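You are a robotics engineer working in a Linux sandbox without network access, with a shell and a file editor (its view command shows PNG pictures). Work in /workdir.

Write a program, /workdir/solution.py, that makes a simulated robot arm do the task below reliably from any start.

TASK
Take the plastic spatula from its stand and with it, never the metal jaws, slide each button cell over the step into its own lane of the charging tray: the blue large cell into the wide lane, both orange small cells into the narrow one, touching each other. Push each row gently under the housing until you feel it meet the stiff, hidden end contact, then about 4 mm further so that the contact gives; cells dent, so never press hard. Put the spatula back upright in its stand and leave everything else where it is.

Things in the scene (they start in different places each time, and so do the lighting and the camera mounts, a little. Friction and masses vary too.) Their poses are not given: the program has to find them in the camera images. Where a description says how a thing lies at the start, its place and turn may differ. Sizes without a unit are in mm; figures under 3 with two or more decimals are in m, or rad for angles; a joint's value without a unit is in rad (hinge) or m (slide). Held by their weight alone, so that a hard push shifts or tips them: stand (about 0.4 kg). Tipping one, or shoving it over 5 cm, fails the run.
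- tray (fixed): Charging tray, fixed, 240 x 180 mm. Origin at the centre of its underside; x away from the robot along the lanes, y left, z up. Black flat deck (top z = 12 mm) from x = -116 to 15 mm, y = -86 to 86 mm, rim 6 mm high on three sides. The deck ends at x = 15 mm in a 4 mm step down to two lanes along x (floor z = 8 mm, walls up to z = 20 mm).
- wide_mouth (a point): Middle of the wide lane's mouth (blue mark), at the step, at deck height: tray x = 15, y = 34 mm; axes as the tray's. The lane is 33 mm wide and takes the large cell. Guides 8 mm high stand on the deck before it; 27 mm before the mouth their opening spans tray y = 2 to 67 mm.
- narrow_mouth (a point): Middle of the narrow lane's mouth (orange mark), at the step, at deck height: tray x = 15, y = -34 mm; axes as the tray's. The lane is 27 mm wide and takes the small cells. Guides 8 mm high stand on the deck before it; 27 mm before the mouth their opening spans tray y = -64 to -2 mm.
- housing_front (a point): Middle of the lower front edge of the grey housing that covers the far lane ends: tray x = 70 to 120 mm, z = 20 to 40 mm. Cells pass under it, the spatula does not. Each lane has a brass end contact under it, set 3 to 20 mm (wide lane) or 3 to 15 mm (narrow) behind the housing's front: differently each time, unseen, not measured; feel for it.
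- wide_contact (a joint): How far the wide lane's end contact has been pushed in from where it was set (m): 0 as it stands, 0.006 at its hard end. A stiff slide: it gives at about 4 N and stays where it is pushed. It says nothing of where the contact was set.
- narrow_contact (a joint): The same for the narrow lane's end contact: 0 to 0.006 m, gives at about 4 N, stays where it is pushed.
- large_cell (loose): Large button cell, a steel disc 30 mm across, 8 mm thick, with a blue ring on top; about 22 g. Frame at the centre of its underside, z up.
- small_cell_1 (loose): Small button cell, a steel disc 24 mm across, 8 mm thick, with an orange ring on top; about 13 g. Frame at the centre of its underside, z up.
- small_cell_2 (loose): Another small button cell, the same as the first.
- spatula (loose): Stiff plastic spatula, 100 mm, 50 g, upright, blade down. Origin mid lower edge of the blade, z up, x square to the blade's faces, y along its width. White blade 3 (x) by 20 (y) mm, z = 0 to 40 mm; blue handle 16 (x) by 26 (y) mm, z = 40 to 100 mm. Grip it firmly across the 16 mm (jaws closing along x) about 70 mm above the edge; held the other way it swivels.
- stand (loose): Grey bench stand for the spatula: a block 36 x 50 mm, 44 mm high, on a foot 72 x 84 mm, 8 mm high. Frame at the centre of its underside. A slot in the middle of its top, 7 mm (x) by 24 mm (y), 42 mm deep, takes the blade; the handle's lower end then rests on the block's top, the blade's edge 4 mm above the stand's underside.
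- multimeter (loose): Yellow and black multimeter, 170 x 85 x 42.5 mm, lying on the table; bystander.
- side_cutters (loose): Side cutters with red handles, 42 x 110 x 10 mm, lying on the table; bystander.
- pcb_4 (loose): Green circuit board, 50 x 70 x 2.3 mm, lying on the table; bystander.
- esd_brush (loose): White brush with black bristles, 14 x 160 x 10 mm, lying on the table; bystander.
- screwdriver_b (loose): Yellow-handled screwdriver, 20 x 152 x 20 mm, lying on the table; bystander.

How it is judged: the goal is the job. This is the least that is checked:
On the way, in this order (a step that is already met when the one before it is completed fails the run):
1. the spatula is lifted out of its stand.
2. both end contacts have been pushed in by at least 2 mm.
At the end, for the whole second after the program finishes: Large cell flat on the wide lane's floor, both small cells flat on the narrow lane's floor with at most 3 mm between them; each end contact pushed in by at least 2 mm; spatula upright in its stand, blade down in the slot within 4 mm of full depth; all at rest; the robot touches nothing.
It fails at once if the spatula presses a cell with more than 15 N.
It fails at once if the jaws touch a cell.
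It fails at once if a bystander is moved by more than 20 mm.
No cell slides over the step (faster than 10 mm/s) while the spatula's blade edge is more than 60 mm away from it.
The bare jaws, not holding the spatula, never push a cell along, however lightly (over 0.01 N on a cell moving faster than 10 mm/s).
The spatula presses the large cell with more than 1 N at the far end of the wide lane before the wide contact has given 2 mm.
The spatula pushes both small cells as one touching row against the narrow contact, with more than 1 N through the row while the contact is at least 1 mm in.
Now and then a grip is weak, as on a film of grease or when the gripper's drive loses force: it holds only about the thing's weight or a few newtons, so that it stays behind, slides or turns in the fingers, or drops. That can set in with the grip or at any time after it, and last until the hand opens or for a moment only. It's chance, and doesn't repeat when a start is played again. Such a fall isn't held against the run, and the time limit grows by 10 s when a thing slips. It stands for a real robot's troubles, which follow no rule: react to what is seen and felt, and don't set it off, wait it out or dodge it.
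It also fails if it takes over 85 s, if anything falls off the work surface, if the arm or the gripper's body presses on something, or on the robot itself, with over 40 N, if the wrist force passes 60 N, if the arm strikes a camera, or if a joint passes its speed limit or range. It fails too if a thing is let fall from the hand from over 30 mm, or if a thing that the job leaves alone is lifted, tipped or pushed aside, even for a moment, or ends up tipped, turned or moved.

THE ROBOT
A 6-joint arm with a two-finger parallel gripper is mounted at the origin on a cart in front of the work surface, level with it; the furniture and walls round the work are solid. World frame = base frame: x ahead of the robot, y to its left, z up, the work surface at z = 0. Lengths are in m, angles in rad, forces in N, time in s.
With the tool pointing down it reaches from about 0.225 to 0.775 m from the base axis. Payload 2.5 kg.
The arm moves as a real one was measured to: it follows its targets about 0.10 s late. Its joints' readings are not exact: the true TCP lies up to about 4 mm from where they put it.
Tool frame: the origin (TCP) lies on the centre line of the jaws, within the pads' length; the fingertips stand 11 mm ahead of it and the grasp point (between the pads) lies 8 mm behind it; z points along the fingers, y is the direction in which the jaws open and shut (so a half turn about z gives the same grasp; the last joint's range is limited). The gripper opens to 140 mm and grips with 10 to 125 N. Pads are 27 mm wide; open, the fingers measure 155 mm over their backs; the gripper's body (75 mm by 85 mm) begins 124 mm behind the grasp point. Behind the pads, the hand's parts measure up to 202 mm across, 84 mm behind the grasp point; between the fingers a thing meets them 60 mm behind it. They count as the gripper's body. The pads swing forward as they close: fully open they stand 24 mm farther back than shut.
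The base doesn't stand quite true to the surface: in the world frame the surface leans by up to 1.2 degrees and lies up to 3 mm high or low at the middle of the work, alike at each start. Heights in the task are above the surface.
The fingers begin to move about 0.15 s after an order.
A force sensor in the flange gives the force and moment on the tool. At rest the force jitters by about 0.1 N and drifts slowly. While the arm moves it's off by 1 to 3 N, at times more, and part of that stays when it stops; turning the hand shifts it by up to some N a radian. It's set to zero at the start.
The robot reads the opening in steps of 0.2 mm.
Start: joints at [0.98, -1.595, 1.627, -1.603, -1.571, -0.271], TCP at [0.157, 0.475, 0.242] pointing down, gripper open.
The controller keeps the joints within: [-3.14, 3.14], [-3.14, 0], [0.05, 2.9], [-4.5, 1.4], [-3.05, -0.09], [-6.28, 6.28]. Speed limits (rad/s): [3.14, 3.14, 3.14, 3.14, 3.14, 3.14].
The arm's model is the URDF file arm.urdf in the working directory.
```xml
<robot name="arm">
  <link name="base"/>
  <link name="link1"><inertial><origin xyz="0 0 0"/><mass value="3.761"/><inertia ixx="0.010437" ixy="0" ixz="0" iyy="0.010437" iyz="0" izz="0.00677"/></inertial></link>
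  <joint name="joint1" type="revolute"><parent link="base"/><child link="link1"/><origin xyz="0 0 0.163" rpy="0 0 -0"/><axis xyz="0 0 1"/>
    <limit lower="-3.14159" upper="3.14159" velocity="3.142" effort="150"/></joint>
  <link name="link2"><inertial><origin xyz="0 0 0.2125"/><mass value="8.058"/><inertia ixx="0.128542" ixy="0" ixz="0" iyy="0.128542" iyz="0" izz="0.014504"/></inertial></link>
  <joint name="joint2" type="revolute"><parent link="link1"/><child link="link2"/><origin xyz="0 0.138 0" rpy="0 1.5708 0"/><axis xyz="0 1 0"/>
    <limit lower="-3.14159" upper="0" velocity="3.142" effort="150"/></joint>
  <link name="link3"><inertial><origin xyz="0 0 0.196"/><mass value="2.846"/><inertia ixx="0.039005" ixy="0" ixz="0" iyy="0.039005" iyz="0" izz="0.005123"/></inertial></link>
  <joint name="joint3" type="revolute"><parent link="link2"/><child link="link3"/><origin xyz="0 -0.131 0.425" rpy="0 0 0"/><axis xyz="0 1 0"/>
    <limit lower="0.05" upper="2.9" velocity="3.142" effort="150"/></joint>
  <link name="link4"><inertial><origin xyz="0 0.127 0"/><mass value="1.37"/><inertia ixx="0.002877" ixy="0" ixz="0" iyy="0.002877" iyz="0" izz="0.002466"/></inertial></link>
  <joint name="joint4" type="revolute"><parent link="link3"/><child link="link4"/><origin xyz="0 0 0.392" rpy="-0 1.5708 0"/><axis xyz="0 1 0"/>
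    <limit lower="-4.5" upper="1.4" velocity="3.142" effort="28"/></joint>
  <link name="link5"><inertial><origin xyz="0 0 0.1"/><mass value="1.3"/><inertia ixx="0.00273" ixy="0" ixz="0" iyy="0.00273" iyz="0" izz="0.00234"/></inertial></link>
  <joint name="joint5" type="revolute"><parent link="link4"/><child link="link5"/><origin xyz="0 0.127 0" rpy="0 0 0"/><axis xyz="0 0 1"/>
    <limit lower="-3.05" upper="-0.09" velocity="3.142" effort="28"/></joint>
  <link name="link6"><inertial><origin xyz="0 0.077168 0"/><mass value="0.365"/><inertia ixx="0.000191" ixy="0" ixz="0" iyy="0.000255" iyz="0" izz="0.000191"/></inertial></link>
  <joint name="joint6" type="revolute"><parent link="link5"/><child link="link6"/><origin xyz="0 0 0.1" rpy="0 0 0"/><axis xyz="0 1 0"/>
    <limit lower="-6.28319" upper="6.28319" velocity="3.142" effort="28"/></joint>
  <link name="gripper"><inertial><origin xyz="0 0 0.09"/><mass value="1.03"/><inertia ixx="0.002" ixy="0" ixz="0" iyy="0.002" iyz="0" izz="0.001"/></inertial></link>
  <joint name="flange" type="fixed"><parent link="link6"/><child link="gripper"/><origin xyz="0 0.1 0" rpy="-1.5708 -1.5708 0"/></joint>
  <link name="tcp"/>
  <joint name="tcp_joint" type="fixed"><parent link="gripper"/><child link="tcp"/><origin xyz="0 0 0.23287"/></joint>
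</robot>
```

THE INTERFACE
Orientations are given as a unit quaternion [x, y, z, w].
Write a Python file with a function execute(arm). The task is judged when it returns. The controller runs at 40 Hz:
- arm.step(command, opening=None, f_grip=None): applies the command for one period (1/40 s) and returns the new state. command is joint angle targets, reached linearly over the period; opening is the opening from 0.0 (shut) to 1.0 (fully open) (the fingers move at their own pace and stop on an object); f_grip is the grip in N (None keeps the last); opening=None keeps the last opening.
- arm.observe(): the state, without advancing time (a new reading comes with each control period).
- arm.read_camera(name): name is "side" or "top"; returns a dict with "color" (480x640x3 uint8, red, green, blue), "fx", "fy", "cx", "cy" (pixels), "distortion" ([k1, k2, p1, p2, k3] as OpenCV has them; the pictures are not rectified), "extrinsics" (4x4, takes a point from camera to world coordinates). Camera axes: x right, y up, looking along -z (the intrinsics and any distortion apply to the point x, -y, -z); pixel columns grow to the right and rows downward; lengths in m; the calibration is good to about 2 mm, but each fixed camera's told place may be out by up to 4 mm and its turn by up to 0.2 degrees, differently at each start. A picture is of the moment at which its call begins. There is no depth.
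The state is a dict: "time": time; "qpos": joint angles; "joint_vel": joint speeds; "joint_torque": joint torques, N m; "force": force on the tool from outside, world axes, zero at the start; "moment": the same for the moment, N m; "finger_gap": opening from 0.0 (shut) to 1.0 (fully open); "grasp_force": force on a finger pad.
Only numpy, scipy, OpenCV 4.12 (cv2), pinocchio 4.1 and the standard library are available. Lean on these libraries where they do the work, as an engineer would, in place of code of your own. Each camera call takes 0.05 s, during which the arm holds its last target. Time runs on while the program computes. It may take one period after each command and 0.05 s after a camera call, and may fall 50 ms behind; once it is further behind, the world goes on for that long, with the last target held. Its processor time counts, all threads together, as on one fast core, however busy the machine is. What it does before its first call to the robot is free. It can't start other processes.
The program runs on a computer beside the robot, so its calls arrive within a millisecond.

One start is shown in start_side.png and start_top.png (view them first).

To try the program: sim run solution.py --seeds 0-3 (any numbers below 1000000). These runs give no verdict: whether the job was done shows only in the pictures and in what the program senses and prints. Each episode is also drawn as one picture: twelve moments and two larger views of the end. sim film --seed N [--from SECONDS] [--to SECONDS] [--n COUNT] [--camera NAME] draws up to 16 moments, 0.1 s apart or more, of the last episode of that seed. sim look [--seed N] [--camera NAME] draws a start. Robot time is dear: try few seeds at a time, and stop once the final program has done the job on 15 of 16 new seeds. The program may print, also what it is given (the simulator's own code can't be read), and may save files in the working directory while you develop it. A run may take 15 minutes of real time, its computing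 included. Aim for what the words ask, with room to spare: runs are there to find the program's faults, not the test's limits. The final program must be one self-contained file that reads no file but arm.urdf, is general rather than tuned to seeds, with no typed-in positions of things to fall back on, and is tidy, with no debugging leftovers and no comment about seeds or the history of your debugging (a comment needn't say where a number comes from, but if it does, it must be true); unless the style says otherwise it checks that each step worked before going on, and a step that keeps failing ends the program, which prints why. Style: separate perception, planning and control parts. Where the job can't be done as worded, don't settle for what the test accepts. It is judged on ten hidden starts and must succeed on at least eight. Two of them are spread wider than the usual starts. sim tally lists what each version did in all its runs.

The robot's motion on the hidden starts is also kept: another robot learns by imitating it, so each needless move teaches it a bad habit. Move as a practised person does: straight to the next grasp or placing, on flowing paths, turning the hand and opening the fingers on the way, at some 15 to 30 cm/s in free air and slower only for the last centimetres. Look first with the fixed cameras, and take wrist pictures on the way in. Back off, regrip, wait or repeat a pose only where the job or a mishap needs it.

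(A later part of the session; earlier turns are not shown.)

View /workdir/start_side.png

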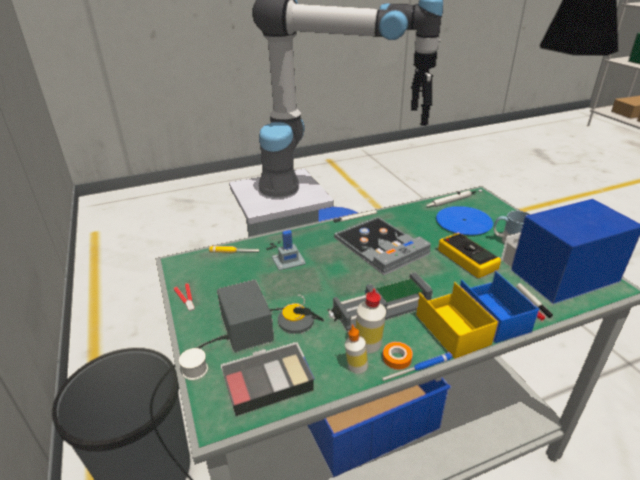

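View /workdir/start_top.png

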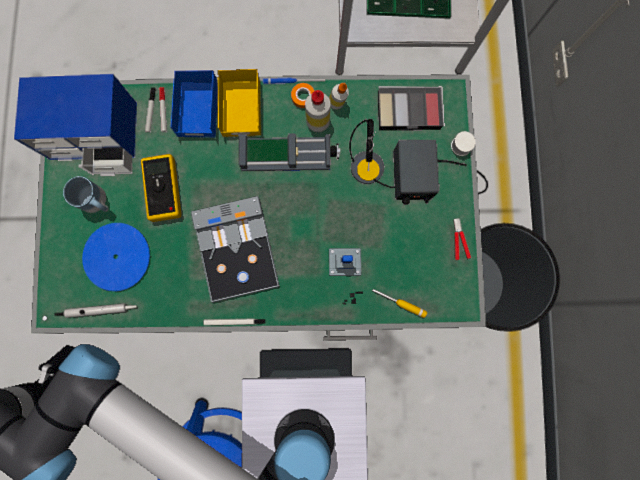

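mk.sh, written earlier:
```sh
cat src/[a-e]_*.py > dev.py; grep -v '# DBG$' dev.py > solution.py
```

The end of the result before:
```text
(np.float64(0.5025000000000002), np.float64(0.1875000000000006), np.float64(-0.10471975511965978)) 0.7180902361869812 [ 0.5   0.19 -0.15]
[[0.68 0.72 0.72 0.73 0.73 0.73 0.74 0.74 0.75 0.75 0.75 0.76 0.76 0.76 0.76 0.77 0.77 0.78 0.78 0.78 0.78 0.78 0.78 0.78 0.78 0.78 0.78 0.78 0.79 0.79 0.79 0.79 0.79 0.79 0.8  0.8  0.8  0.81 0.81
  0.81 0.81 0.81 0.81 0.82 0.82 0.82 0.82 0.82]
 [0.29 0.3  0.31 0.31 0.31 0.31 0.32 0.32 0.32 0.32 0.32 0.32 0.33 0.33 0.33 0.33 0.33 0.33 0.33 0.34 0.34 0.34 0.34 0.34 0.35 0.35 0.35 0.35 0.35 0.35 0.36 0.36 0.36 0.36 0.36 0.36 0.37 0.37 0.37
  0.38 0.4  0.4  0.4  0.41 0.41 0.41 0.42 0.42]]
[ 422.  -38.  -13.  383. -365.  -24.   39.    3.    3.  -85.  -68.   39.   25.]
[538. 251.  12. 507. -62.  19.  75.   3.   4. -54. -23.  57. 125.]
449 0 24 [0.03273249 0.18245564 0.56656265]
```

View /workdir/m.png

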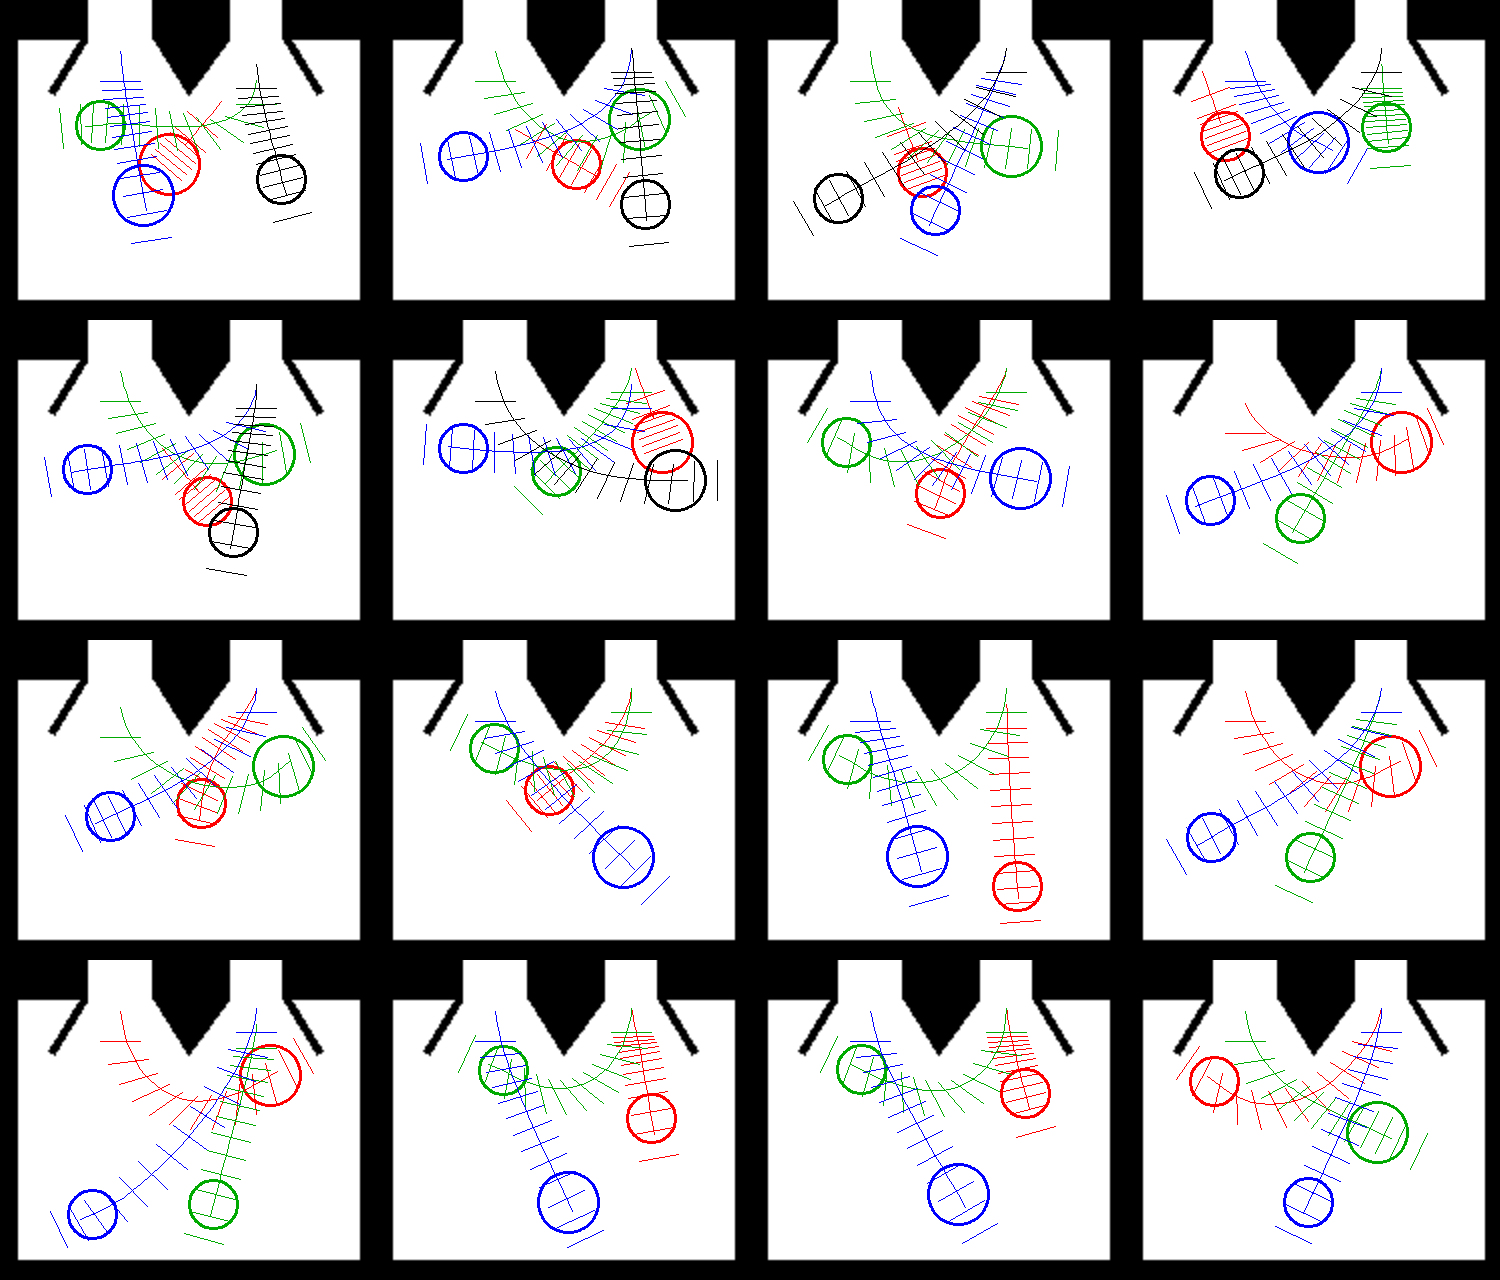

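```bash
cd /workdir; cat > axle.sh <<'X'
python - <<'E'
s=open('dev.py').read()
s=s.replace("            robot.follow(points[:sliding], self.check_free)\n",'''            ks=[np.argmax((abs(points[:,3]-points[-1,3])<a)&(points[:,2]<points[0,2]-.0)) for a in (.5,.1)] if push.parks_at is None and abs(yaw)>.6 else []
            k0=0
            for k in ks:
                robot.follow(points[k0:k], self.check_free); k0=k
                H=robot.hand(); side=robot.picture("side"); f=self.face_on_tray(H)[:2]; w=to_vector(H)[3]-to_vector(self.belief.pose_of("tray"))[3]
                g=f+lane.radius*heading(w); Tt=self.scene.side_view["tray"]
                view=pose((Tt-self.belief.pose_of("tray"))[:3,3])@H
                v,e=fit_parts(side,[SPATULA,CELLS[lane]],lambda v:[pose((v[2]*view[:3,1]))@view@in_hand(self.belief.offset),Tt@pose((v[0],v[1],DECK))],np.r_[g,0],(.002,.0013,.0013),self.scene.side_backdrop,apply(Tt,[(*g,0.01),(*(g-.02),.04),(*(g+.02),0.01)]))
                self.scene.dbg.append(fit_parts.last)
                self.say("AXLE",lane.name,"yaw0 %.0f now %.0f"%(yaw*57.3,w*57.3),"g",g/MM,"along %.1f lateral %.1f blade %.1f"%((v[:2]-g)@heading(w)/MM,(v[:2]-g)@heading(w+np.pi/2)/MM,v[2]/MM))
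            robot.follow(points[k0:sliding], self.check_free)
''')
open('exp.py','w').write(s)
E
for s in $@; do sim run exp.py --seeds $s | grep -v 'search.*None' | cut -c1-170; done
X
sh axle.sh 142 117 141
```

```text
seed 142: ran (29.41 s, 0.68 s of it while the program computed)
  peaks (forces smoothed over 0.04 s; joint_speed as a share of its limit): {'wrist_N': 12.62, 'joint_speed': 0.75}
  printed:
    0.00 tray [515.8 137.2  11.6] [-2.8 -1.7  0. ] stand [ 502.1 -108.9  -20.1] [ 0.7 -3.2 -0. ] [('wide', array([-28.5, -31.3])), ('narrow', array([-24.,  39.])), ('narr
    4.56 close []
    5.11 sight stand off [-3.7 -0.9 -0.3] surprise [0.3 0.8] [1.  1.4] err 6.4 state [-0.2 -1.3  0.  -0.4 -2.5 -2.5 -0. ]
    6.38 sight tray off [-1.9 -0.6  0.2] surprise [3.7 0.9] [2.7 2.2] err 10.9 state [-1.1 -4.2 -0.  -0.2 -2.  -1.8 -0.2]
    7.31 deck [ -2.2 -30.4  12.3]
    9.38 sight tray off [-1.   0.5 -0.1] surprise [1.9 1.1] [1.3 5.2] err 14.7 state [-1.2 -5.9  0.  -0.6 -3.3 -3.2  0. ]
    11.11 AXLE narrow yaw0 -125 now -36 g [-16.5 -18.4] along 1.5 lateral -0.1 blade -0.2
    11.56 AXLE narrow yaw0 -125 now -11 g [  6.2 -32.3] along 2.1 lateral -1.8 blade -0.0
    13.86 sight tray off [-4.1  2.1 -0. ] surprise [ 0.6 -1.9] [1.3 4.6] err 14.2 state [-1.2 -6.3  0.  -0.8 -3.6 -3.6  0. ]
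    15.11 AXLE wide yaw0 70 now 38 g [-23.6  18.4] along 3.0 lateral 0.7 blade 4.2
    15.46 AXLE wide yaw0 70 now 14 g [-5.9 30.4] along 2.2 lateral 1.3 blade 1.0
    18.53 contact wide 55.4 [59.4 34.   9.2] lateral -0.0 [0.  0.1 0.  0.  0.8 1.9 2.8 3.7 4.4 4.3 4.3 4.3 4.3 4.4 4.3 4.4 4.3 4.3 4.3 4.2 4.3 4.2 4.3 4.3]
    19.73 sight tray off [-2.   2.1 -1.3] surprise [-0.5  0.5] [1.1 1.4] err 10.6 state [-0.8 -6.4  0.  -0.8 -3.7 -3.8  0. ]
    20.78 AXLE narrow yaw0 -35 now -31 g [-29.2 -14. ] along 1.9 lateral -0.3 blade -0.3
    21.26 AXLE narrow yaw0 -35 now -11 g [  4.2 -32.1] along 2.3 lateral -1.4 blade -0.2
    23.68 contact narrow 34.8 [ 38.8 -34.    9.2] lateral -0.1 [0.  0.  0.  0.  1.  1.9 2.7 3.5 4.2 4.3 4.4 4.3 4.4 4.3 4.4 4.4 4.4 4.4 4.4 4.3 4.3 4.3 4.3 4.3]
    25.28 sight stand off [-3.3  0.1 -0.2] surprise [ 0.2 -0.7] [1.1 1.4] err 6.5 state [-0.8 -6.3 -0.1 -1.  -3.7 -3.7  0.1]
    25.28 recount [('wide', array([74., 33.])), ('narrow', array([ 52., -35.])), ('narrow', array([ 74., -35.]))] [42, 73, 34]
    27.13 seat 0.0 0.0 -0.06837613590127134
    data/r515_137.pkl
seed 142 drawn, picture: /workdir/pics/film_26_142.png
1 run
seed 117: ran (26.57 s, 0.34 s of it while the program computed)
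  peaks (forces smoothed over 0.04 s; joint_speed as a share of its limit): {'wrist_N': 9.98, 'joint_speed': 0.63}
  printed:
    0.00 tray [488.7 142.3  -3.5] [ 4.4  1.  -0.1] stand [414.  -97.3   9.1] [3.7 2.3 4. ] [('wide', array([-73. , -42.7])), ('narrow', array([-29.2,  33.2])), ('narrow',
    4.04 close []
    4.59 sight stand off [-2.6 -3.8 -0.2] surprise [-0.2  1.3] [1.1 1.3] err 12.6 state [ 0.4 -0.7  0.   0.8 -1.5 -1.6 -0. ]
    6.42 sight tray off [-0.6 -0.6  0.7] surprise [5.2 0.4] [2.6 4.4] err 14.6 state [-2.1 -5.  -0.   0.7 -1.6 -1.6 -0.1]
    7.37 deck [-25.1  54.2  12.2]
    8.49 AXLE narrow yaw0 -100 now -39 g [-20.5 -19.6] along 0.4 lateral -0.7 blade -0.8
    8.84 AXLE narrow yaw0 -100 now -13 g [ -2.8 -31. ] along 0.4 lateral -1.4 blade -1.2
    11.07 sight tray off [-0.8 -0.8 -0.4] surprise [-0.3  1.2] [1.6 1.7] err 11.7 state [-0.9 -5.6  0.   0.8 -1.8 -1.8  0.1]
    14.32 contact narrow 28.4 [ 32.6 -34.    9.6] lateral -0.0 [0.1 0.  0.5 1.4 2.1 2.9 3.7 4.2 4.2 4.2 4.1 4.1 4.1 4.2 4.1 4.1 4.2 4.1 4.1 4.2 4.  4.1 4.1 4.1]
    15.54 sight tray off [-2.9 -1.2 -0.4] surprise [-0.4 -1. ] [1.1 5.2] err 18.4 state [-1.  -5.4  0.   0.8 -1.6 -1.6  0.1]
    16.89 AXLE wide yaw0 55 now 35 g [-25.2  17. ] along -0.1 lateral 2.1 blade -0.6
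    17.27 AXLE wide yaw0 55 now 12 g [-2.1 31.1] along 3.9 lateral -1.5 blade -1.1
    20.02 contact wide 51.8 [55.8 34.   9.1] lateral -0.0 [0.  0.  0.  0.1 1.  2.  2.9 3.9 4.2 4.1 4.2 4.2 4.2 4.2 4.2 4.2 4.2 4.2 4.2 4.1 4.1 4.1 4.1 4.1]
    21.84 sight stand off [-2.8 -3.6  0.1] surprise [0.  0.7] [1.1 1.3] err 12.3 state [-1.  -5.4  0.1  1.  -1.8 -1.7  0. ]
    21.84 recount [('wide', array([70., 34.])), ('narrow', array([ 46., -36.])), ('narrow', array([ 68., -36.]))] [32, 95, 62]
    22.72 seat 0.0 0.0 39.62204363512484
    24.29 seat -0.003 0.0 0.4338821612074606
    data/r488_142.pkl
seed 117 drawn, picture: /workdir/pics/film_27_117.png
1 run
seed 141: ran (25.77 s, 0.32 s of it while the program computed)
  peaks (forces smoothed over 0.04 s; joint_speed as a share of its limit): {'wrist_N': 12.52, 'joint_speed': 0.37}
  printed:
    0.00 tray [479.  213.5  -8.1] [ 7.7  2.4 -0.4] stand [ 421.4 -189.   -13.8] [2.  3.6 0.2] [('wide', array([-80.8,  51.3])), ('narrow', array([-35.3, -44.2])), ('narro
    4.32 close []
    4.87 sight stand off [ 0.3  2.1 -0.3] surprise [-0.3 -3.6] [1.  1.5] err 17.7 state [-0.8  0.3  0.  -1.5  0.6  0.2  0.1]
    7.02 sight tray off [ 1.8  1.8 -0. ] surprise [ 2.9 -1.8] [2.9 2.3] err 23.4 state [-2.8 -0.4  0.1 -1.5  1.5  1.2  0.6]
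    8.04 deck [-102.8   55.9   11.5]
    11.77 contact wide 52.4 [56.4 34.   9.2] lateral 0.0 [-0.  -0.  -0.   0.   1.2  2.1  2.9  3.9  4.2  4.2  4.2  4.2  4.2  4.2  4.2  4.2  4.3  4.3  4.3  4.2  4.1  4.1  4
    12.92 sight tray off [ 1.9  1.  -0.4] surprise [-0.  -0.6] [1.4 1.9] err 23.6 state [-3.4  0.   0.  -1.5  1.6  1.3  0.1]
    15.97 sight tray off [0.7 1.3 0.1] surprise [ 0.7 -0. ] [1.2 1.6] err 19.3 state [-3.6 -0.2  0.  -1.6  1.5  1.2  0.1]
    19.52 contact narrow 32.8 [ 37.  -34.    9.2] lateral -0.0 [ 0.   0.  -0.   1.1  1.8  2.6  3.3  4.1  4.3  4.2  4.2  4.2  4.2  4.   4.3  4.3  4.3  4.3  4.2  4.2  4.1  
    21.62 sight stand off [-0.3  1.8  0.3] surprise [-0.2 -3. ] [1.1 1.5] err 17.8 state [-3.8 -0.5 -0.2 -2.6  1.6  0.9  0.3]
    21.62 recount [('wide', array([70., 32.])), ('narrow', array([ 47., -35.])), ('narrow', array([ 71., -35.]))] [34, 82, 43]
    23.49 seat 0.0 0.0 -0.3339741241508154
    data/r478_213.pkl
seed 141 drawn, picture: /workdir/pics/film_28_141.png
1 run
```

```bash
cd /workdir; cat > t10.py <<'E'
exec(open('dev.py').read())
import pickle,glob
np.set_printoptions(precision=1,suppress=True,linewidth=200)
o=[]
for f in sorted(glob.glob('data/r*')):
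    D=pickle.load(open(f,'rb')); top,side=Picture(D['shots'][0][3]),Picture(D['shots'][1][3])
    a=fit_tray(top,search_tray(top)); g=search_stand(top,on_bench(a)); c=fit_stand(top,g); r=list(fit_parts.last); e=fit_stand(side,c); r+=fit_parts.last
    e2=fit_stand(side,e); c2=fit_stand(top,c)
    L=D['log']; i=np.argmax(L[:,20]>30); F=(np.c_[-L[:,17],L[:,16]]/.395)@heading(L[i,10])
    print(f,(e-c)*K3,(c2-c)*K3,(e2-e)*K3,F[i-6:i+3]-F[i-10:i-7].mean())
    o.append(np.hstack([cv2.resize(x.clip(0,255).astype('u1'),(190,170),interpolation=0) for x in r]))
o+=[o[0]*0]*(len(o)%2); cv2.imwrite('m.png',np.vstack([np.hstack(o[i:i+2]) for i in range(0,len(o),2)])[...,::-1])
E
python t10.py
```

View /workdir/m.png

```text
data/r469_147.pkl [ 3.3  4.2 -0.6] [-0.   0.   0.1] [ 0. -0.  0.] [ 0.   0.  -0.  -0.3  0.1 -0.3 -0.  -0.7 -0.5]
data/r478_213.pkl [2.  3.6 0.2] [-0.1 -0.   0.1] [ 0.1 -0.   0. ] [ 0.   0.   0.  -0.  -0.1  0.3 -0.5 -0.6 -0.4]
data/r480_072.pkl [-4.9 -3.6  0.1] [-0.   0.1  0.1] [-0.1 -0.   0. ] [-0.   0.  -1.1  0.1 -0.  -0.1 -0.6 -0.9 -0.8]
data/r483_100.pkl [ 0.4 -2.8  0.4] [ 0.  0. -0.] [-0.  -0.   0.1] [ 0.   0.   0.  -0.1  0.1 -1.4 -0.6 -0.8 -0.7]
data/r487_006.pkl [-1.3  1.1  0.9] [-0.  -0.   0.1] [0. 0. 0.] [ 0.   0.  -0.  -0.   0.  -1.6 -0.1 -0.3 -0.3]
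data/r488_142.pkl [3.7 2.3 4. ] [ 0.1  0.  -0.1] [ 2.8 -1.1 -1. ] [-0.  -0.  -0.   0.   0.   0.1 -1.3 -1.3 -1.1]
data/r491_093.pkl [-3.  -0.5  0.4] [ 0.  -0.  -0.1] [ 0.   0.  -0.3] [ 0.  -0.1  0.  -0.8  0.3 -0.5 -0.5 -0.9 -0.8]
data/r500_134.pkl [ 6.1 -5.3  0.7] [-0.1  0.1 -0.1] [ 0.   0.  -0.3] [ 0.   0.  -0.  -0.   0.   0.4 -0.3 -0.4 -0.3]
data/r504_106.pkl [ 1.  -1.2 -0.3] [ 0.3 -0.   0.1] [ 4.  -0.5  0.7] [ 0.1  0.  -1.4  0.2  0.  -0.2 -0.4 -0.8 -0.6]
data/r512_199.pkl [ 6.2  4.5 -0.1] [-0.1 -0.1  0. ] [-0.1  0.   0.1] [-0.2  0.  -0.   0.2  0.1 -0.2  0.1 -0.  -0.1]
data/r515_137.pkl [ 0.7 -3.2 -0. ] [ 0.  0. -0.] [-0. -0.  0.] [-0.   0.   0.   0.  -0.2  0.1 -0.3 -0.7 -0.4]
data/r534_191.pkl [-3.3  1.3 -0.2] [ 0. -0.  0.] [-0.   0.1 -0. ] [-0.1  0.1 -0.  -1.   0.1 -0.4  0.2 -0.  -0.2]
data/r537_173.pkl [ 5.8 -5.6 -0.9] [-0.   0.  -0.1] [ 0. -0.  0.] [-0.  -0.  -0.  -0.   0.  -0.1 -0.3 -0.3 -0.2]
data/r539_157.pkl [ 0.  -3.   0.3] [-0.   0.   0.1] [-0.  0. -0.] [-0.   0.  -0.  -0.   0.   0.2 -0.6 -0.7 -0.5]
```

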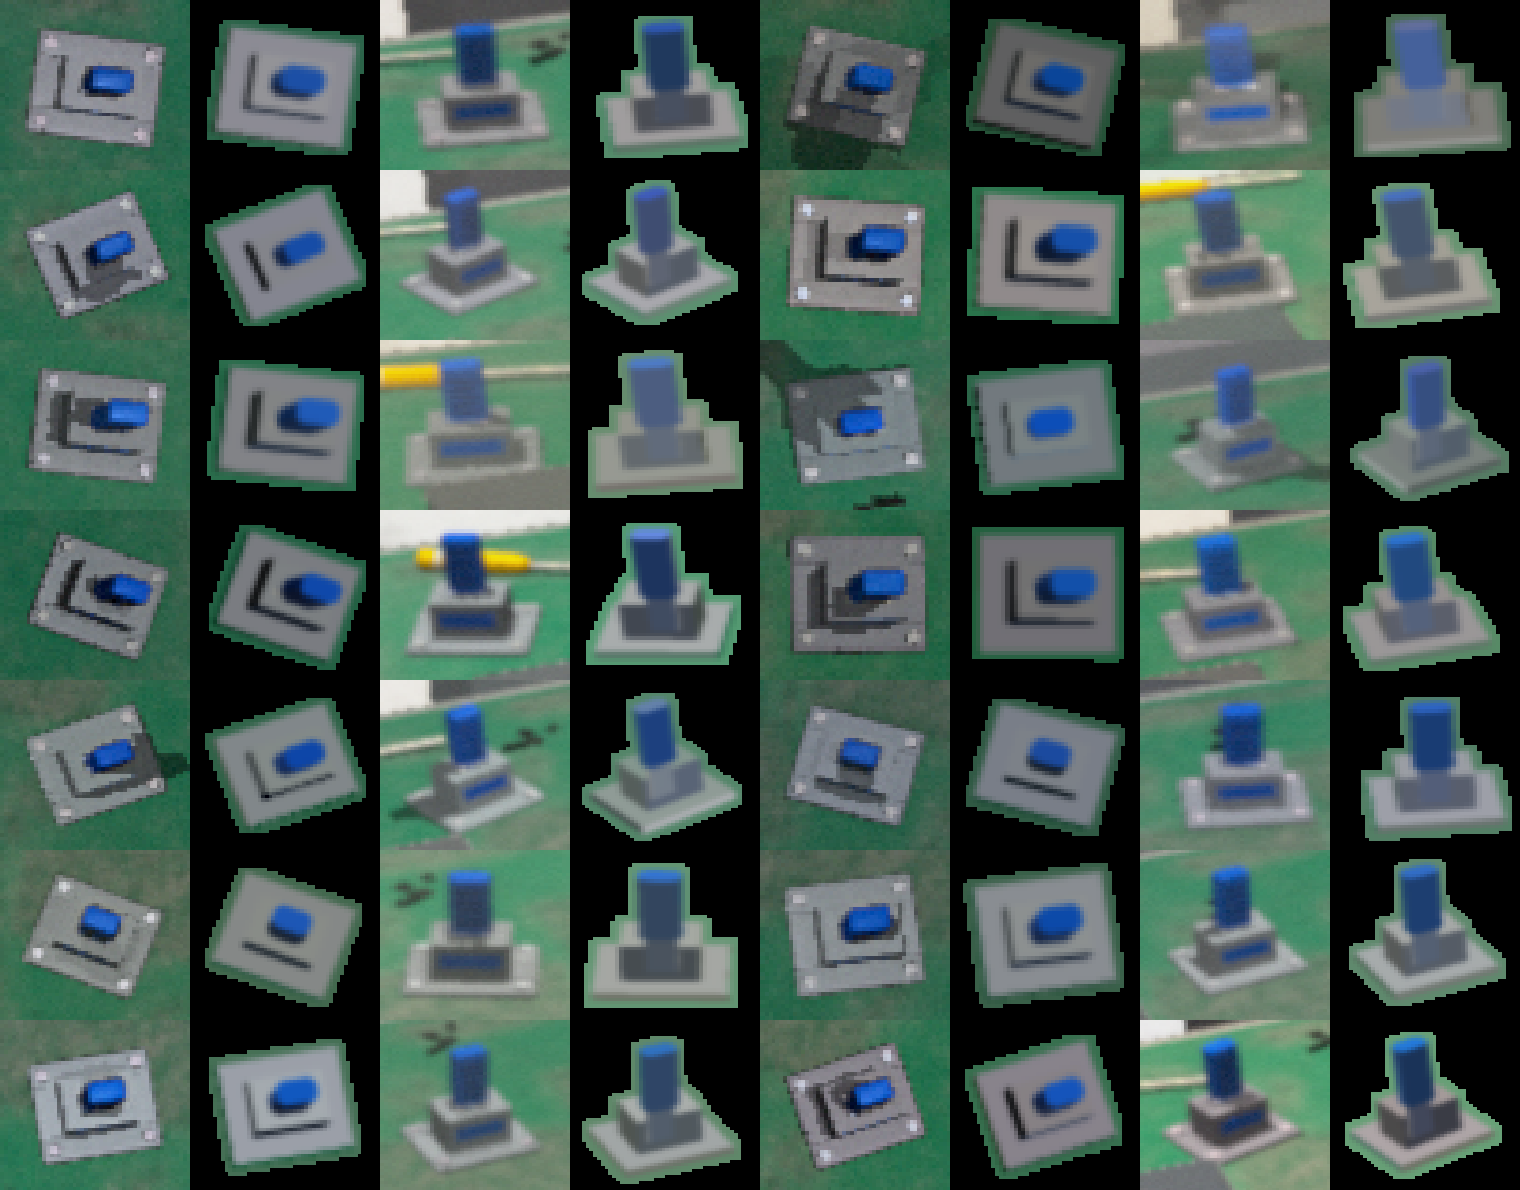

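```bash
cd /workdir; python - <<'E'
from sub import sub
sub('src/b_see.py',("[STAND, SPATULA] if","[STAND, HANDLE] if"),("pull=0.0, rounds=8","pull=0.0, rounds=16"))
sub('src/e_job.py',
("        side_tray, side_stand = align_on_cells(side, fit_tray(side, tray), self.cells), fit_stand(side, stand)\n",
 "        side_tray = align_on_cells(side, fit_tray(side, tray), self.cells)\n        side_stand = fit_stand(side, stand + (side_tray - tray) * (1, 1, 0))\n"),
(("        def closed():","    def let_go"),'''        def closed():
            force = robot.force() @ robot.hand()[:3, 0]
            if abs(force) > 0.25 and robot.gap > width + 2 * MM:
                touches.append(np.sign(force) * (robot.gap + 1 * MM - width) / 2)
            elif abs(force) > 1.1:  # the blade has been brought up against a wall of the slot
                touches.append(np.sign(force) * 2 * MM)
            return robot.firm

        robot.wait(0.7, lambda: closed() or robot.gap < width + 1 * MM)
        robot.wait(0.15, closed)
        robot.wait(0.05, lambda: not closed())
        self.say("close", np.array(touches) / MM)  # DBG
        self.check_held()
        return touches[0] if touches else 0.0

'''),("a pad first felt the handle; 0 if both met it at once.","the handle was felt to be; 0 if no push was felt."))
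E
sh mk.sh; python t10.py | cut -c1-75; wc solution.py; awk 'length>115' solution.py; sed -n '/^# The job/,$p' solution.py
```

```text
data/r469_147.pkl [ 3.2  4.2 -0.7] [-0.   0.   0.1] [0. 0. 0.] [ 0.   0.  -
data/r478_213.pkl [2.3 3.7 0. ] [-0.  -0.   0.3] [-0.   0.1  0. ] [ 0.   0.
data/r480_072.pkl [-5.1 -3.8 -0.1] [-0.  -0.   0.1] [ 0.  -0.   0.1] [-0.  
data/r483_100.pkl [ 0.1 -2.7  0.2] [-0. -0. -0.] [ 0.  -0.  -0.1] [ 0.   0.
data/r487_006.pkl [-1.5  1.1  1.4] [ 0. -0. -0.] [0.1 0.1 0.1] [ 0.   0.  -
data/r488_142.pkl [2.2 2.6 4.5] [-0.2 -0.  -0.2] [ 3.4 -1.3 -1. ] [-0.  -0.
data/r491_093.pkl [-3.  -0.5  0.1] [ 0.  -0.  -0.1] [0.  0.  0.1] [ 0.  -0.
data/r500_134.pkl [ 5.1 -5.3  0.4] [-0.4  0.   0.7] [ 0.2 -0.   0.2] [ 0.  
data/r504_106.pkl [ 7.5 -1.6  1. ] [-0.   0.1 -0.6] [-0.  -0.   0.1] [ 0.1 
data/r512_199.pkl [ 5.8  4.6 -0.1] [-0.1 -0.1  0. ] [ 0.1 -0.   0. ] [-0.2 
data/r515_137.pkl [ 0.6 -3.1 -0.1] [0.  0.  0.1] [ 0.  -0.   0.1] [-0.   0.
data/r534_191.pkl [-3.3  1.4  0. ] [-0.  0. -0.] [-0. -0. -0.] [-0.1  0.1 -
data/r537_173.pkl [ 5.6 -5.7 -0.3] [ 0. -0. -0.] [ 0.   0.  -0.4] [-0.  -0.
data/r539_157.pkl [-0.  -3.   0.5] [0. 0. 0.] [ 0.1  0.  -0. ] [-0.   0.  -
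 1565  9377 74832 solution.py
    for hiding in (apply(hand, corners_of(FINGERS[0] + FINGERS[1]) * (1.2, 1.2, 1.1)), apply(stand, corners_of(STAND))):
        guided = (self.centres[..., 0] > -5 * MM) | (disc_room >= disc_room[:, :1] - 0.5 * MM) & (disc_room < 3 * MM)
        touch = robot.touch_down([raised(standing, -3 * MM)], creeping_below(standing[2] + 5 * MM), rebound=0.3 * MM)
# The job
# ======================================================================

FREE_SPEED = 0.28
JAWS_CLEAR = 42 * MM
HOP_HEIGHT = 28 * MM  # of the blade's edge: over cells, rim and guides
CARRY_HEIGHT = 70 * MM  # of the blade's edge: over the housing, and in plain sight over the stand
SEEN_TOO_HIGH = 0.9 * MM  # bias of the blade's fit, from comparing it with where pushed cells lay
MOST_MISHAPS = 10
# Places to try, in mm from where the slot should be, if the blade lands on the block.
SLOT_SEARCH = [(0, 0), (-3, 0), (3, 0), (0, -3), (0, 3), (-3, -3), (3, 3), (-3, 3), (3, -3),
               (-6, 0), (6, 0), (0, -6), (0, 6)]


def raised(vector, height):
    return vector + (0, 0, height, 0, 0, 0)


def slowing_to(end, slow):
    """Speed limit that falls from that in free air to slow at the end point."""
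    return lambda points: np.minimum(slow + 7 * np.linalg.norm(points[:, :3] - end[:3], axis=1), FREE_SPEED)


def creeping_below(height):
    """Speed limit for a descent that may meet something once the hand is below this height."""
    return lambda points: np.clip(0.009 + 7 * (points[:, 2] - height), 0.009, FREE_SPEED)


class Scene:
    """What is known of tray, stand, cells and spatula, and the looks that keep it up to date."""

    def __init__(self, robot):
        self.robot = robot
        top, side = robot.picture("top"), robot.picture("side")
        tray = fit_tray(top, search_tray(top))
        stand = fit_stand(top, search_stand(top, on_bench(tray)))
        self.cells = find_cells(top, on_bench(tray))  # those that still need a push
        if len(self.cells) != sum(lane.count for lane in LANES):
            raise Failure(f"only {len(self.cells)} cells are to be seen on the deck")
        side_tray = align_on_cells(side, fit_tray(side, tray), self.cells)
        side_stand = fit_stand(side, stand + (side_tray - tray) * (1, 1, 0))
        self.top_view = {"tray": on_bench(tray), "stand": on_bench(stand)}
        self.side_view = {"tray": on_bench(side_tray), "stand": on_bench(side_stand)}
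        self.belief = Belief(fuse(side, tray, side_tray), fuse(side, stand, side_stand))
        self.top_backdrop, self.side_backdrop = (
            paint_out(picture, self.cells_on(view["tray"]) + [(HANDLE, view["stand"] @ pose((0, 0, SEATED)))])
            for picture, view in ((top, self.top_view), (side, self.side_view)))

    def cells_on(self, tray):
        return [(CELLS[cell.lane], tray @ pose((*cell.xy, DECK))) for cell in self.cells]

    def things(self):
        """What there is to stand or lie on, as the arm's joints measure it."""
        tray = self.belief.pose_of("tray")
        return [(TRAY, tray), (STAND, self.belief.pose_of("stand"))] + self.cells_on(tray)

    def nearest(self, point):
        return min(self.side_view, key=lambda name: np.linalg.norm(self.side_view[name][:3, 3] - point))

    def glance(self):
        """A quick look for a large slip of the spatula in the hand, which the belief then takes on.

        Returns the picture, the name of the thing near the hand, and the hand's pose as that camera has it.
        """
        hand = self.robot.hand()
        name = self.nearest(hand[:3, 3])
        view = pose((self.side_view[name] - self.belief.pose_of(name))[:3, 3]) @ hand
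        side = self.robot.picture("side")
        rough = search_grip(side, self.side_backdrop, view, self.belief.offset, self.side_view["stand"])
        if rough is not None:
            self.belief.reset_grip(self.fit_spatula(side, view, rough)[1])
            raise Slipped("the spatula slipped in the jaws")
        return side, name, view

    def fit_spatula(self, side, view, offset):
        return sight_spatula(side, self.side_backdrop, view, offset, self.cells_on(self.side_view["tray"]))

    def sight(self):
        """A glance, and then a measurement of the blade against the tray or stand that it hangs over."""
        belief, hand = self.belief, self.robot.hand()
        side, name, view = self.glance()
        shift, offset, error = self.fit_spatula(side, view, belief.offset)
        seen = apply(pose(shift) @ view @ in_hand(offset), belief.BLADE_MIDDLE)
        axes = side.axes(seen)
        expected, slope = belief.blade_from(name, hand)
        surprise = axes @ (seen - self.side_view[name][:3, 3] - expected) - (0, SEEN_TOO_HIGH)
        slope = axes @ slope
        # Seen nearly edge-on, the blade shows poorly how high it is.
        facing = abs(axes[0] @ hand[:3, 1])
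        noise = np.array([0.6, np.interp(facing, (0.2, 0.6), (5, 1))]) * MM * max(1, error / 16)
        doubt = np.sqrt(np.diag(slope @ belief.spread @ slope.T) + noise ** 2 + (0.7 * MM) ** 2)
        if np.any(np.abs(surprise) > 3 * doubt):
            belief.doubt_grip(3 * MM, 3 * MM)
        belief.update(slope, surprise, noise)
        belief.update(np.eye(7)[5], offset[0] - belief.offset[0], [2 * MM / max(facing, 0.1)])

    def recount_cells(self, pressed, reached):
        """Look from above for the cells that need a push; reached is how far each lane was pushed."""
        seen = find_cells(self.robot.picture("top"), self.top_view["tray"], self.top_backdrop)
        self.cells = []
        for lane in LANES:
            row = [cell for cell in seen if cell.lane is lane]
            if lane in pressed and all(cell.xy[0] > STEP_X + lane.radius for cell in row):
                continue
            pressed.discard(lane)
            if len(row) == lane.count - 1 and reached[lane] > 35 * MM:  # hidden by the housing
                row.append(Cell(lane, np.array([reached[lane] + lane.radius, lane.y])))
            if len(row) < lane.count:
                raise Failure(f"a cell for the {lane.name} lane is lost")
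            self.cells += still_to_push(row)

    def find_spatula(self):
        """With the arm out of the way: None if it stands in its stand, else as find_fallen() gives it."""
        top, side = self.robot.picture("top"), self.robot.picture("side")
        upright = stands_in(side, self.side_view["stand"])
        before = self.top_view["stand"]
        moved = on_bench(fit_stand(top, to_vector(before)[[0, 1, 3]], upright)) @ inv(before)
        for poses in (self.top_view, self.side_view, self.belief.first):
            poses["stand"] = moved @ poses["stand"]
        if upright:
            return None
        side_shift = np.mean([(self.side_view[name] - T)[:3, 3] for name, T in self.top_view.items()], axis=0)
        values, on_edge = find_fallen((top, side), (self.top_backdrop, self.side_backdrop), side_shift,
                                      [(TRAY, self.top_view["tray"]), (STAND, self.top_view["stand"])])
        name = self.nearest(values[:3])
        values[:2] += (self.belief.pose_of(name) - self.top_view[name])[:2, 3]
        return values, on_edge


class Job:
    """The steps of the work, and what to do when one goes wrong."""

    def __init__(self, arm):
        self.robot = Robot(arm)
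        self.scene = Scene(self.robot)
        self.belief = self.scene.belief
        self.pushes = plan_pushes(self.scene.cells)  # None while the cells' places are in doubt
        self.holding = False  # the spatula is in the hand in its working grip
        self.first_grasp = None  # the hand's pose at the first grip since the stand was last seen
        self.reached = {lane: -np.inf for lane in LANES}
        self.contact_x = {}
        self.pressed = set()

    def run(self):
        mishap = None
        for _ in range(MOST_MISHAPS):
            try:
                if mishap is not None:
                    self.recover(mishap)
                return self.work()
            except Mishap as new:
                mishap = new
                print(f"At {self.robot.state['time']:.1f} s {mishap}.")
        raise Failure("too many mishaps")

    def work(self):
        """Carry on from wherever the job has got to."""
        if self.pushes is None and not self.holding:
            self.replan()
        if self.pushes and not self.holding:
            self.take_spatula()
        while self.holding:
            while self.pushes:
                self.push(self.pushes[0])
            self.hop_to(self.hand_for(self.slot() @ pose((0, 0, CARRY_HEIGHT - SEATED))))
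            self.scene.sight()
            self.replan()
            if not self.pushes:
                self.seat_spatula(in_hand(self.belief.offset), self.slot(),
                                  doubt=2 * MM if self.belief.height_felt else 5 * MM)
                self.let_go()
        self.robot.move([raised(self.robot.target, max(0.155 - self.robot.target[2], 0))], [], FREE_SPEED)
        self.robot.wait(0.1)
        self.check_standing()

    def check_standing(self):
        if not stands_in(self.robot.picture("side"), self.scene.side_view["stand"]):
            raise Mishap("the spatula did not stay in its stand")

    def replan(self):
        self.scene.recount_cells(self.pressed, self.reached)
        self.pushes = plan_pushes(self.scene.cells)

    # ---- moving with the spatula ----

    def spatula_at(self, hand):
        return hand @ in_hand(self.belief.offset)

    def hand_for(self, spatula):
        return to_vector(spatula @ inv(in_hand(self.belief.offset)))

    def hand_on_tray(self, x, y, z, yaw):
        """The hand's pose that puts the lower middle of the blade's pushing face there."""
        return self.hand_for(self.belief.pose_of("tray") @ pose((x, y, z), yaw) @ pose((-BLADE_HALF[0], 0, 0)))

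    def face_on_tray(self, hand):
        """Where the lower middle of the pushing face is on the tray, for a pose of the hand."""
        return apply(inv(self.belief.pose_of("tray")) @ self.spatula_at(hand), (BLADE_HALF[0], 0, 0))

    def check_held(self):
        if self.robot.gap < 8 * MM:
            raise Mishap("the spatula left the jaws")
        if not self.robot.firm:
            raise WeakGrip("the grip went weak")

    def check_free(self, limit=3.0):
        """Stop if the grip fails or the blade meets anything."""
        self.check_held()
        force = self.robot.force()
        if np.linalg.norm(force[:2]) > limit or force[2] > limit + 2:
            self.robot.recoil(2 * MM * force / np.linalg.norm(force))
            raise Mishap("the blade met something on its way")

    def carry(self, points, radii, speed=FREE_SPEED):
        """Move through free air. A slanted hand's own weight shows as a force, so allow for it."""
        slant = max(abs(np.sin(point[5])) for point in [self.robot.target, *points])
        self.robot.tare()
        self.robot.move(points, radii, speed, lambda: self.check_free(3 + 16 * slant))

    def hop_to(self, goal):
        """Back off from what the blade last pushed, lift it clear, and fly to the goal."""
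        robot, here = self.robot, self.robot.target
        ends = np.array([self.spatula_at(to_pose(vector))[:3, 3] for vector in (here, goal)])
        far = np.linalg.norm(ends[0, :2] - ends[1, :2]) > 0.17 or ends[:, 2].max() > STAND_TOP
        heights = np.maximum(ends[:, 2], 50 * MM if far else HOP_HEIGHT)
        points, radii = [raised(goal, heights[1] - ends[1, 2]), goal], [30 * MM]
        if heights[0] - ends[0, 2] < 8 * MM:
            return self.carry(points, radii)
        back = robot.vector_for(to_pose(here) @ pose((-1.5 * MM, 0, 0)))
        path = timed(rounded([here, back, raised(back, heights[0] - ends[0, 2]), *points],
                             [1.5 * MM, 10 * MM] + radii), FREE_SPEED)
        # A weakly held spatula stays behind as the hand rises: look before it is dragged away.
        risen = np.argmax(path[:, 2] > here[2] + min(heights[0] - ends[0, 2] - 1 * MM, 14 * MM)) + 3
        robot.tare()
        robot.follow(path[:risen], self.check_free)
        self.scene.glance()
        robot.follow(path[risen:], self.check_free)

    # ---- the stand ----

    def close_jaws(self, width=16 * MM):
        """Close on the handle, gently enough not to kick what holds it.

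        Returns how far ahead of the jaws' middle the handle was felt to be; 0 if no push was felt.
        """
        robot = self.robot
        robot.set_jaws(0, 0.08)
        robot.wait(0.15)
        robot.tare()
        touches = []

        def closed():
            force = robot.force() @ robot.hand()[:3, 0]
            if abs(force) > 0.25 and robot.gap > width + 2 * MM:
                touches.append(np.sign(force) * (robot.gap + 1 * MM - width) / 2)
            elif abs(force) > 1.1:  # the blade has been brought up against a wall of the slot
                touches.append(np.sign(force) * 2 * MM)
            return robot.firm

        robot.wait(0.7, lambda: closed() or robot.gap < width + 1 * MM)
        robot.wait(0.15, closed)
        robot.wait(0.05, lambda: not closed())
        self.check_held()
        return touches[0] if touches else 0.0

    def let_go(self, opening=JAWS_CLEAR):
        robot = self.robot
        free = min(robot.gap + 7 * MM, opening - 1 * MM)
        robot.set_jaws(opening)
        if not robot.wait(1.0, lambda: robot.gap > free):
            raise Failure("the jaws do not open")
        self.holding = False

    def take_spatula(self):
        """Grip the spatula in its stand and lift it clear."""
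        robot, belief = self.robot, self.belief
        hand = self.slot() @ pose((0, 0, GRIP_HEIGHT))
        grasp = to_vector(hand)
        beside = np.linalg.norm(robot.target[:2] - grasp[:2]) > 10 * MM
        robot.set_jaws(JAWS_CLEAR, 0.1)
        robot.move([raised(grasp, 0.125), grasp] if beside else [grasp], [70 * MM], slowing_to(grasp, 0.04))
        belief.gripped_in_stand(hand)
        self.holding = True
        ahead = self.close_jaws()
        if self.first_grasp is None:
            self.first_grasp = hand
            belief.felt_handle(hand, ahead, 0.7 * MM if ahead else 1.3 * MM)
        self.carry([raised(grasp, CARRY_HEIGHT - SEATED)], [])
        self.scene.sight()
        belief.doubt_grip(0.5 * MM, 1.2 * MM)

    def slot(self):
        """The seated spatula's pose. An off-centre grip shoves the stand along once the slot's play is used up."""
        slot = self.belief.pose_of("stand") @ pose((0, 0, SEATED))
        if self.first_grasp is None:
            return slot
        ahead = apply(inv(self.first_grasp), slot[:3, 3])[0]
        return slot @ pose((np.clip(0.8 * ahead, -1.8 * MM, 1.8 * MM) - ahead, 0, 0))

    def seat_spatula(self, held, slot, doubt):
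        """Lower the blade into the slot, trying round it if the edge lands on the block.

        held is the spatula's pose in the hand, and doubt how far its height may be out.
        """
        robot, mouth = self.robot, STAND_TOP - SEATED
        for x, y in np.array(SLOT_SEARCH) * MM:
            seat = robot.vector_for(slot @ pose((x, y, 0)) @ inv(held))

            def speed(points):
                heights = [doubt, doubt + 12 * MM, mouth - doubt - 8 * MM, mouth - doubt, mouth + doubt,
                           mouth + doubt + 20 * MM]
                return np.interp(points[:, 2] - seat[2], heights, (0.012, 0.1, 0.1, 0.014, 0.014, 0.15))

            start = raised(seat, min(robot.target[2] - seat[2], mouth + 10 * MM))
            touch = robot.touch_down([start, raised(seat, -doubt)], speed, rebound=0.5 * MM)
            if touch is None or touch[2, 3] - seat[2] < doubt + 4 * MM:
                return
            if touch[2, 3] - seat[2] < mouth - doubt - 6 * MM:
                raise Mishap("the blade stuck or slipped on its way into the slot")
            slot, doubt = pose((0, 0, touch[2, 3] - seat[2] - mouth)) @ slot, 2 * MM
            robot.move([raised(robot.target, 1.5 * MM)], [], FREE_SPEED)
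        raise Failure("the blade does not find the stand's slot")

    # ---- the tray ----

    def feel_floor(self, x, y, yaw):
        """Lower the blade until it touches the tray, which settles its height."""
        low, near = (self.hand_on_tray(x, y, z, yaw) for z in (FLOOR - 2 * MM, DECK + 3 * MM))
        touch = self.robot.touch_down([low], creeping_below(near[2]), rebound=CLEARANCE)
        if touch is None:
            raise Slipped("the spatula gave way on the tray")
        found = self.face_on_tray(touch)[2]
        if found > DECK + 6 * MM:
            raise Mishap("the blade landed on something")
        self.belief.touched(touch, FLOOR if x > STEP_X and found < (FLOOR + DECK) / 2 else DECK)

    def push(self, push):
        """Set the blade down behind a cell and slide the cell along its track."""
        robot, cells, lane = self.robot, self.scene.cells, push.cell.lane
        x, y, yaw = push.track[0]
        self.hop_to(self.hand_on_tray(x, y, HOP_HEIGHT, yaw))
        self.scene.sight()
        if not self.belief.height_felt:
            self.feel_floor(x, y, yaw)

        nearest, farthest = lane.contact_range()
        completes_row = push.parks_at is None and sum(cell.lane is lane for cell in cells) == 1
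        if completes_row:
            end_x, feel_from = farthest + FLEX + PRESS + 3 * MM, nearest - 4 * MM
        else:
            end_x, feel_from = HOUSING_X - 2 * lane.radius - 3 * MM, HOUSING_X
        rows = stroke(push.track, lane, end_x if push.parks_at is None else None)
        way = np.array([self.hand_on_tray(*row) for row in rows])
        to_tray = inv(self.belief.pose_of("tray"))

        def faces(points):
            return apply(to_tray, points[:, :3]) + (BLADE_HALF[0], 0, 0)

        points = timed(np.vstack([rounded([robot.target, way[0], way[1]], [3 * MM]), way[2:]]),
                       lambda points: stroke_speed(faces(points), rows[0], lane, feel_from), PUSH_METRIC)
        sliding = np.count_nonzero(faces(points)[:, 0] < feel_from - 3 * MM)
        later, self.pushes = self.pushes[1:], None
        try:
            robot.follow(points[:sliding], self.check_free)
            if completes_row:
                self.press_contact(lane, points[sliding:])
        finally:
            self.reached[lane] = max(self.reached[lane], self.face_on_tray(to_pose(robot.target))[0])
        cells.remove(push.cell)
        if push.parks_at is not None:
            cells.append(push.parks_at)
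        self.pushes = later

    def press_contact(self, lane, points):
        """Creep along the points until the end contact is felt, then push it in."""
        robot = self.robot
        along = self.belief.pose_of("tray")[:3, 0]
        robot.tare()
        met_at = None

        def resistance():
            self.check_free(limit=8.0)
            return -robot.force() @ along

        def through():
            nonlocal met_at
            force, face_x = resistance(), self.face_on_tray(robot.hand())[0]
            if met_at is None and force > 1.5:
                met_at = face_x
                self.contact_x.setdefault(lane, face_x)
            elif met_at is not None and force < 0.5:  # only a bump
                met_at = None
                del self.contact_x[lane]
            if met_at is None:
                return False
            at_hard_end = force > 6.5 and face_x > self.contact_x[lane] + FLEX + 2 * MM
            return at_hard_end or (self.face_on_tray(to_pose(robot.target))[0]
                                   > self.contact_x[lane] + FLEX + PRESS)

        if not robot.follow(points, through):
            raise Mishap(f"no end contact was felt in the {lane.name} lane")
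        robot.wait(0.125, lambda: resistance() > 6.5)
        if resistance() < 2.5:
            raise Slipped("the spatula gave way at the end contact")
        self.pressed.add(lane)
        robot.recoil(-1.5 * MM * along)
        robot.wait(0.3, lambda: resistance() < 0.7)

    # ---- mishaps ----

    def recover(self, mishap):
        """Get back to a sound grip on the spatula, or to the spatula standing in its stand."""
        robot = self.robot
        if self.holding:  # sink, so that a sliding spatula comes to stand before it is out of the jaws
            rest = self.spatula_at(to_pose(robot.target + 0.07 * robot.velocity))
            robot.brake(down_to=self.ground_under(rest) + 28 * MM + GRIP_HEIGHT)
        else:
            robot.brake()
        robot.wait(0.15)
        if not self.holding or robot.gap < 8 * MM:
            return self.fetch_spatula()
        over_stand = np.linalg.norm(self.slot()[:2, 3] - robot.target[:2]) < 30 * MM
        if over_stand and self.in_slot():
            return self.put_back()
        sound = robot.firm and not isinstance(mishap, Slipped)
        try:
            if isinstance(mishap, WeakGrip):
                self.belief.doubt_grip(3 * MM, 4 * MM)
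                self.scene.sight()
            else:
                self.scene.glance()
        except Slipped:
            sound = False
        sound = sound and abs(self.belief.offset[1]) < 6 * MM
        over_tray = np.all(np.abs(self.face_on_tray(robot.hand())[:2]) < (0.13, 0.10))
        if over_tray and not (sound and isinstance(mishap, WeakGrip)):
            self.pushes = None  # the blade may have moved cells
        if not sound and over_stand:
            self.put_back()
        elif not sound:
            self.regrip()

    def in_slot(self):
        return self.robot.target[2] - self.belief.offset[1] - GRIP_HEIGHT < STAND_TOP - 8 * MM

    def ground_under(self, spatula):
        edge = apply(spatula, np.outer((-1, 0, 1), (0, BLADE_HALF[1], 0)))
        return surface_height(edge, self.scene.things())

    def put_back(self):
        """Let a poorly held spatula down into its stand, where it can be taken afresh."""
        robot, slot = self.robot, self.slot()
        if self.in_slot():
            robot.touch_down([raised(robot.target, SEATED + GRIP_HEIGHT - robot.target[2])], 0.035, rebound=0)
        else:
            robot.move([self.hand_for(pose((0, 0, 55 * MM)) @ slot)], [], 0.1)
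            self.seat_spatula(in_hand(self.belief.offset), slot, doubt=5 * MM)
        self.let_go()

    def regrip(self):
        """Stand the spatula on what lies below it, loosen the jaws, and take it afresh."""
        robot = self.robot
        x, y, z, yaw = to_vector(self.spatula_at(to_pose(robot.target)))[:4]
        ground = self.ground_under(pose((x, y, z), yaw))
        standing = self.hand_for(pose((x, y, ground), yaw))
        if abs(self.belief.swivel) > 0.06:
            robot.move([raised(standing, max(z - ground, 4 * MM))], [], 0.15)
        touch = robot.touch_down([raised(standing, -3 * MM)], creeping_below(standing[2] + 5 * MM), rebound=0.3 * MM)
        self.let_go(24 * MM)
        robot.move([np.array([x, y, ground + GRIP_HEIGHT, yaw, 0, 0])], [], 0.15)
        self.belief.reset_grip(np.zeros(3))
        self.holding = True
        self.close_jaws()

    def fetch_spatula(self):
        """Find the lost spatula and, unless it is there already, put it in its stand."""
        robot, scene = self.robot, self.scene
        if robot.wanted_opening == 0 and robot.gap > 8 * MM:  # still in a slanted grip: set it down first
            robot.touch_down([raised(robot.target, min(30 * MM - robot.target[2], 0))], 0.035, rebound=0)
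        self.let_go()
        here = robot.target
        if np.linalg.norm(self.slot()[:2, 3] - here[:2]) < 10 * MM and here[2] > 0.12:
            if stands_in(robot.picture("side"), scene.side_view["stand"]):
                return
        bearing = min(np.arctan2(here[1], here[0]), np.arctan2(*self.slot()[1::-1, 3])) - 0.45
        robot.move([raised(here, 0.06), np.r_[0.42 * heading(bearing), 0.22, 0, 0, 0]], [50 * MM], FREE_SPEED)
        robot.wait(0.15)
        fallen = scene.find_spatula()
        self.first_grasp = None
        if fallen is not None:
            self.pushes = None
            self.stand_up(*fallen)

    def stand_up(self, values, on_edge):
        """Take the lying spatula with a slanted hand and turn it upright into the stand."""
        robot, scene = self.robot, self.scene
        tray = self.belief.pose_of("tray")
        seen = find_cells(robot.picture("top"), scene.top_view["tray"], scene.top_backdrop)
        hand = slanted_grasp(values, on_edge, scene.things()[:2], [apply(tray, (*cell.xy, 0)) for cell in seen])
        if hand[0, 0] < 0:
            hand = hand @ pose(yaw=np.pi)
        grasp = to_vector(hand)
        upright_over = raised(grasp, 0.12) * (1, 1, 1, 1, 0, 0)
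        robot.move([raised(grasp, 0.12), raised(grasp, 15 * MM)], [50 * MM], FREE_SPEED)
        robot.wait(0.1)
        robot.touch_down([raised(grasp, 1 * MM)], creeping_below(grasp[2] + 9 * MM), rebound=1.5 * MM)
        width = 16 * MM if on_edge else 26 * MM
        held = inv(to_pose(robot.target)) @ lying(values, on_edge)
        self.close_jaws(width)
        slot = max((self.belief.pose_of("stand") @ pose((0, 0, SEATED), turn) for turn in (0, np.pi)),
                   key=lambda slot: np.linalg.norm(apply(slot @ inv(held), (0, 0, 0.3))[:2]))
        seat = robot.vector_for(slot @ inv(held))
        self.carry([raised(robot.target, 0.05), upright_over + (0, 0, 0.03, 0, 0, 0),
                    raised(seat, 0.11) * (1, 1, 1, 1, 0, 0), raised(seat, 55 * MM)], [40 * MM] * 3)
        robot.wait(0.1)
        self.seat_spatula(held, slot, doubt=5 * MM)
        self.let_go()
        clear = robot.vector_for(to_pose(robot.target) @ pose((0, 0, 60 * MM)))
        robot.move([clear, to_vector(self.belief.pose_of("stand") @ pose((0, 0, 0.17)))], [40 * MM], FREE_SPEED)
        self.check_standing()


def execute(arm):
    try:
        job = Job(arm)
        job.run()
    except Failure as failure:
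        print(f"Stopped: {failure}.")
```

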